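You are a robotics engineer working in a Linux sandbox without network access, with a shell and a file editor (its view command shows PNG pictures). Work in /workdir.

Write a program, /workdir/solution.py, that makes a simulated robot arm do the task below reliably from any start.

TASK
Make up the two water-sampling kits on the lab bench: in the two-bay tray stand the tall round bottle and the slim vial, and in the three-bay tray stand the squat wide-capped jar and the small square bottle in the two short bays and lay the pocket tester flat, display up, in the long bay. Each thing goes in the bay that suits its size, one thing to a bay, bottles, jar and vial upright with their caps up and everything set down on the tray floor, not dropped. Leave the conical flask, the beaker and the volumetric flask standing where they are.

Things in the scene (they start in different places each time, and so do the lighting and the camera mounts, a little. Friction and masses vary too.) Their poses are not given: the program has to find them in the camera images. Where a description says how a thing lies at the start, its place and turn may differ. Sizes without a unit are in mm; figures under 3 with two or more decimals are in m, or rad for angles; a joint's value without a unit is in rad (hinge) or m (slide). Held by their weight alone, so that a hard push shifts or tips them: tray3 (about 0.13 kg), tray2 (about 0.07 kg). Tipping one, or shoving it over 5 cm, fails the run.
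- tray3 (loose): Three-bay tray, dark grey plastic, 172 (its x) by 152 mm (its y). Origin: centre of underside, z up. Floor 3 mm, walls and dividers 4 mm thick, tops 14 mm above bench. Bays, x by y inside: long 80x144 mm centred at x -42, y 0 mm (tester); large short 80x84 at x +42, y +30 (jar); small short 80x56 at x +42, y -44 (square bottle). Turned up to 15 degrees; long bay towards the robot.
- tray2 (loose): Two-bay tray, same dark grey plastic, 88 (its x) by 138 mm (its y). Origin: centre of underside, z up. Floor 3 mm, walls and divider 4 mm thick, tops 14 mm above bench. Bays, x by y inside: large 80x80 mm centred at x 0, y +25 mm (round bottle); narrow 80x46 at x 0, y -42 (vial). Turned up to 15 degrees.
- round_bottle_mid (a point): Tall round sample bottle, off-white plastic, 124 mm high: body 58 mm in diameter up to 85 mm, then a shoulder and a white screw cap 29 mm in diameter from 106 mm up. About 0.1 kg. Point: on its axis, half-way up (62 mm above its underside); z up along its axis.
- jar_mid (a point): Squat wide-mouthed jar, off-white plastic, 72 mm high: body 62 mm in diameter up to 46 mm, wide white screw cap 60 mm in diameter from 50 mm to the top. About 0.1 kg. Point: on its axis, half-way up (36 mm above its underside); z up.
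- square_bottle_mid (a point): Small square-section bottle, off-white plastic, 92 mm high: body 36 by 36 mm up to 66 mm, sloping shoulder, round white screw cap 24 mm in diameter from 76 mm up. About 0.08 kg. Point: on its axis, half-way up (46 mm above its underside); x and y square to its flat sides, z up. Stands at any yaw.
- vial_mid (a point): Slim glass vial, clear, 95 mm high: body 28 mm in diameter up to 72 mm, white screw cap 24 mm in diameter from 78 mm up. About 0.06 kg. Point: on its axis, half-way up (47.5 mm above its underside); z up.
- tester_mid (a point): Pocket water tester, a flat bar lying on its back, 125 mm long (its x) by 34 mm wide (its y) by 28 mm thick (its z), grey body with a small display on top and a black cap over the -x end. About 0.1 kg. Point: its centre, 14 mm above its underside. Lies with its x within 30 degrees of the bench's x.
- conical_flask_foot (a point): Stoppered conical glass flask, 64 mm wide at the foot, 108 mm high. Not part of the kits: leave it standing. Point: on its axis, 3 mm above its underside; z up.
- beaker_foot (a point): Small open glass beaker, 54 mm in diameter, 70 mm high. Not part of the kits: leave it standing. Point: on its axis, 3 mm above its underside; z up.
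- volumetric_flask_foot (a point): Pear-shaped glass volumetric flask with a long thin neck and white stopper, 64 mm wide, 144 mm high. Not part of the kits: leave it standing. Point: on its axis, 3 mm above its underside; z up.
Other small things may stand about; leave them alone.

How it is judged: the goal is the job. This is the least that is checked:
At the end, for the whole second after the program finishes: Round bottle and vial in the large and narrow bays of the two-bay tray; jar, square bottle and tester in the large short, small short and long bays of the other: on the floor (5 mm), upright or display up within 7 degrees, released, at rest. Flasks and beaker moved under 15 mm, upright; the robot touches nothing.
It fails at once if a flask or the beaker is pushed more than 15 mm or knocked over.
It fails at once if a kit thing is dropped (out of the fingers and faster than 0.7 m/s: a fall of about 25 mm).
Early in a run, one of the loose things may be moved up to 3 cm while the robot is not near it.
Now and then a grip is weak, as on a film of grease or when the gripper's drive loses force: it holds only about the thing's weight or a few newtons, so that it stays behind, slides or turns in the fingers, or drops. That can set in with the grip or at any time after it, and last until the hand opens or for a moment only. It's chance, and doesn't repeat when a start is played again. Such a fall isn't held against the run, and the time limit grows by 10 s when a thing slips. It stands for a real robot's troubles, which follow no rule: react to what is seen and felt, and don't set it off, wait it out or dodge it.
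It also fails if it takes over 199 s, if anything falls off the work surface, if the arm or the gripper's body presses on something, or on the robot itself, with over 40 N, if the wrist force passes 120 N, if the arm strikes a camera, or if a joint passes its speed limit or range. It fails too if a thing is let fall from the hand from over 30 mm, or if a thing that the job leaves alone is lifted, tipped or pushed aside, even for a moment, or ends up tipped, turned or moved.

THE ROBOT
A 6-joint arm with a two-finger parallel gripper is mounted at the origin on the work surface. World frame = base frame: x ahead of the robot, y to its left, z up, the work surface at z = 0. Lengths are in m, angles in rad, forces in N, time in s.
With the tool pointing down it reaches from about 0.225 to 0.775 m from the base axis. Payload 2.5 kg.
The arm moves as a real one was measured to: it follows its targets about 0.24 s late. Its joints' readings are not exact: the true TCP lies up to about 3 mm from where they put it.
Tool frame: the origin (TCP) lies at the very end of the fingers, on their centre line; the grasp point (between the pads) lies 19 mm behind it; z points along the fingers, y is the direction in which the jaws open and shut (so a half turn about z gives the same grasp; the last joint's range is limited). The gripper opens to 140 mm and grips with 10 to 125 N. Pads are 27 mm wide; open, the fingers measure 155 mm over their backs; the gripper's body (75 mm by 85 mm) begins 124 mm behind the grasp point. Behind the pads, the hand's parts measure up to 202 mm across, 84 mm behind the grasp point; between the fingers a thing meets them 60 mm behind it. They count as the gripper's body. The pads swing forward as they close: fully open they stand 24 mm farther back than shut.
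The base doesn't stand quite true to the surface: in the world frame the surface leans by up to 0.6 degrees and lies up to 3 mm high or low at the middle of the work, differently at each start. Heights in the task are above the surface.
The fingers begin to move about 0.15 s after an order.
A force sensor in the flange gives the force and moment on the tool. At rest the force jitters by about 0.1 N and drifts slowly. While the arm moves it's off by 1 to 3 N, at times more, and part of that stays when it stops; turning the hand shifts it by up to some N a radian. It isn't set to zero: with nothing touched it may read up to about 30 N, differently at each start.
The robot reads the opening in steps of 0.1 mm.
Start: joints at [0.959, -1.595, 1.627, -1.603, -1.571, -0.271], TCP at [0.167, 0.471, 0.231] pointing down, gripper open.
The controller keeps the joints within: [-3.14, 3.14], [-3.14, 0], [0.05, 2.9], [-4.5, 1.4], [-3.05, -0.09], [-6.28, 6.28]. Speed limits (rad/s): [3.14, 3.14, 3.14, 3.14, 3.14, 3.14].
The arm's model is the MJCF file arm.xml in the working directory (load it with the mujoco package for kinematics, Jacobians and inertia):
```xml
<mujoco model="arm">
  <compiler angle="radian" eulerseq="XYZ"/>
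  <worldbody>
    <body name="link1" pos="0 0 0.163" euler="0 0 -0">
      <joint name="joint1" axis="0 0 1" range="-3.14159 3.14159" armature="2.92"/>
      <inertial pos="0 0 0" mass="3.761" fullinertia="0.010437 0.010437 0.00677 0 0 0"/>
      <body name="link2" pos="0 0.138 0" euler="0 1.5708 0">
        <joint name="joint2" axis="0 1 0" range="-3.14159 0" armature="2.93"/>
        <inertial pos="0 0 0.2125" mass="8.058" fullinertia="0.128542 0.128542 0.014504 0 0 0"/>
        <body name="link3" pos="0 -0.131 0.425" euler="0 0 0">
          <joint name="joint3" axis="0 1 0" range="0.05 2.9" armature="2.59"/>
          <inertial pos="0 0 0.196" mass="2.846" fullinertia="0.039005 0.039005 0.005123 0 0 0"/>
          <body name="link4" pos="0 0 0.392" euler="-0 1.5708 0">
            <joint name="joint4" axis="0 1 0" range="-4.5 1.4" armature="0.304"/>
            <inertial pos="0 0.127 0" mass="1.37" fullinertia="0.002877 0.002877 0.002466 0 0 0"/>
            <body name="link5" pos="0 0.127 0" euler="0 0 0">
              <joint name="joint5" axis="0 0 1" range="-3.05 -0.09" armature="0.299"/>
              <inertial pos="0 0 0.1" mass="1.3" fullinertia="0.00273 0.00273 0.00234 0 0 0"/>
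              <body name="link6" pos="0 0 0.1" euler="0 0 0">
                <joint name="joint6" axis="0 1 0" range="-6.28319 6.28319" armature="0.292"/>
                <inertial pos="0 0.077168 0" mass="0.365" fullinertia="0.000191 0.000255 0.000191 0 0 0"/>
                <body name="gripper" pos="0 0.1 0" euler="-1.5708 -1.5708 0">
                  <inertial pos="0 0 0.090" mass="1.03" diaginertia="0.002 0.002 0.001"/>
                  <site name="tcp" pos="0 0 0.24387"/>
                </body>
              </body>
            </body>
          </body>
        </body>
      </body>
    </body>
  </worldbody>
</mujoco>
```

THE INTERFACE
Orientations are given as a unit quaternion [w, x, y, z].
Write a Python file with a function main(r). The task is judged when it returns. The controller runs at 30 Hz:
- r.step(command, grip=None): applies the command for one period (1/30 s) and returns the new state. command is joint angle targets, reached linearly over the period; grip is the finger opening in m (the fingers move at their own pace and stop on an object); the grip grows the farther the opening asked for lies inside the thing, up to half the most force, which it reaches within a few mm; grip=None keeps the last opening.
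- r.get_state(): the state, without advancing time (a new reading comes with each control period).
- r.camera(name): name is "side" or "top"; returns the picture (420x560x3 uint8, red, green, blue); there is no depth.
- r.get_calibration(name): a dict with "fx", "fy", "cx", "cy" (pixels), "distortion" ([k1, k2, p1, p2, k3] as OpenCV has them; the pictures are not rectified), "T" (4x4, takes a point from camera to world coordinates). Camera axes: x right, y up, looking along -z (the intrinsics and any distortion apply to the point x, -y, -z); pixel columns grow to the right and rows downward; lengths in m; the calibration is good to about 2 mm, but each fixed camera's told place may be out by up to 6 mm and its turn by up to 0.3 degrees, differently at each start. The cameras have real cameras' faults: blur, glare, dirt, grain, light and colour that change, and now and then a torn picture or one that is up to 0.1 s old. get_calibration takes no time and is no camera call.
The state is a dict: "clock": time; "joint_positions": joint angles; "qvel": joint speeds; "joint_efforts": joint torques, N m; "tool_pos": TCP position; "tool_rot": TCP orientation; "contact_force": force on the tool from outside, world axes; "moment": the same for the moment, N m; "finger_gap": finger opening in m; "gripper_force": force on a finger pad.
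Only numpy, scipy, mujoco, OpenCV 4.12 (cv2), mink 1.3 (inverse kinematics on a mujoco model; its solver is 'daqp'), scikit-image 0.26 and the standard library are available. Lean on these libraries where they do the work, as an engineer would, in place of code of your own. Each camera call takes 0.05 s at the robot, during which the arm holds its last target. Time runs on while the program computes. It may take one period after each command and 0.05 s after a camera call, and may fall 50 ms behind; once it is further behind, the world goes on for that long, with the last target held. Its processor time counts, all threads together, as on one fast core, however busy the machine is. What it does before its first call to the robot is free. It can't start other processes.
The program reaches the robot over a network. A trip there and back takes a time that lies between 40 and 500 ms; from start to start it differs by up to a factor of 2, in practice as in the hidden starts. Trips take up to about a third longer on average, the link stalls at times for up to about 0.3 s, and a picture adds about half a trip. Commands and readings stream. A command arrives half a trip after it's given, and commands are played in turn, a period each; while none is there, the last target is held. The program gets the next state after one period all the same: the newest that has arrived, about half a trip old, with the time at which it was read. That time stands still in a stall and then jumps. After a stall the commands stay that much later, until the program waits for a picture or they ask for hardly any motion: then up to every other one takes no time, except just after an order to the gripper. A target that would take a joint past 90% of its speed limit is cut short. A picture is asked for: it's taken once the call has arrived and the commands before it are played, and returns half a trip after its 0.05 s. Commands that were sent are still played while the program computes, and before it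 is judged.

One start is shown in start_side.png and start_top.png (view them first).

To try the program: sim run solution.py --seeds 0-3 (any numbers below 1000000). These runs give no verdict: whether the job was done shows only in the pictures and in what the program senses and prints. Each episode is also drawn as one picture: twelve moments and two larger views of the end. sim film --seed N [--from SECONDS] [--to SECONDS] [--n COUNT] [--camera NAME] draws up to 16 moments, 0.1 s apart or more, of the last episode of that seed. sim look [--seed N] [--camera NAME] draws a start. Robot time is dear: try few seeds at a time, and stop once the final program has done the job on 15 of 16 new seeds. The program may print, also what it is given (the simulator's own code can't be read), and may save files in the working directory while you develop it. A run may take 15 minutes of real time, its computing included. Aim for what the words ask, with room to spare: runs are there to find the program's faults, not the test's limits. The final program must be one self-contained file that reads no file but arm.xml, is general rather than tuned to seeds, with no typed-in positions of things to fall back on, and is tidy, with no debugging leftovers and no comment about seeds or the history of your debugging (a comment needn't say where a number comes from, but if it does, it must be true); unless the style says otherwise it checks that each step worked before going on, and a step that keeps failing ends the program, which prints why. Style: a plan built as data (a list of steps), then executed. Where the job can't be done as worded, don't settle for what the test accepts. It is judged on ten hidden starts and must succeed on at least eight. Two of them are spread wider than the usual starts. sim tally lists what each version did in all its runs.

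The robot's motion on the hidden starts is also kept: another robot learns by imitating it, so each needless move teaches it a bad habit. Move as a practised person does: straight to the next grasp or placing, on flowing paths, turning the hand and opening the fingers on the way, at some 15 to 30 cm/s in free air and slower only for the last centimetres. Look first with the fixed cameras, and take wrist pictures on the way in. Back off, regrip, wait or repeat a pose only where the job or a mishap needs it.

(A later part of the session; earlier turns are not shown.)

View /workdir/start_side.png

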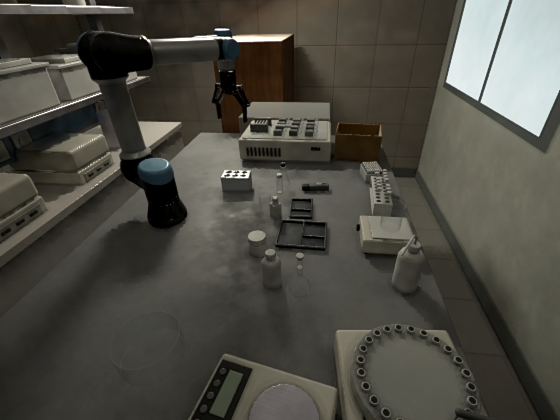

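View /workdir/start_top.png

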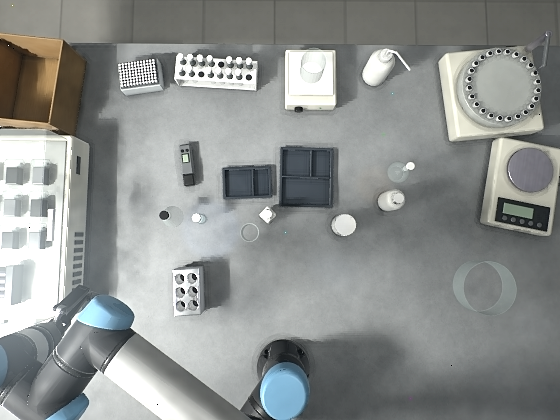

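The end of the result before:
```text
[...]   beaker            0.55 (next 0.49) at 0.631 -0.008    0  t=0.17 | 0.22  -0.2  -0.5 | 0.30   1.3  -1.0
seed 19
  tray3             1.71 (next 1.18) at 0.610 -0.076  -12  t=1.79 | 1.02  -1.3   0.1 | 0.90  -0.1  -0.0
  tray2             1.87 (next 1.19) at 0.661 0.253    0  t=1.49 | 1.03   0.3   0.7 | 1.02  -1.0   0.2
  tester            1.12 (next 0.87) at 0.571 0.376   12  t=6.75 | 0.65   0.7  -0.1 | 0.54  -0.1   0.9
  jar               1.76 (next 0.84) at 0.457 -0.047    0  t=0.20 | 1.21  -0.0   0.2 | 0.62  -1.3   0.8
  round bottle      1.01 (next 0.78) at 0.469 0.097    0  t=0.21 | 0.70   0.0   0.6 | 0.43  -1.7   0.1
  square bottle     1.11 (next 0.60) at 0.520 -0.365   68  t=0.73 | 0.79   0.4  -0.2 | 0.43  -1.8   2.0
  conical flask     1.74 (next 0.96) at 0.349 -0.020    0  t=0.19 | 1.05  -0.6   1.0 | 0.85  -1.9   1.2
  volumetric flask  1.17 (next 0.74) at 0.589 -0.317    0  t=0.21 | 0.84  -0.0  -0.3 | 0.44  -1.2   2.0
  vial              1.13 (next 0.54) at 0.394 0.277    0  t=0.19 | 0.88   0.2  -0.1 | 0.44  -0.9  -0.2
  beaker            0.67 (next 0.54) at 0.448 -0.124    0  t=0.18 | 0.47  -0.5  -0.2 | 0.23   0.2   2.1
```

View /workdir/pics/d3.png

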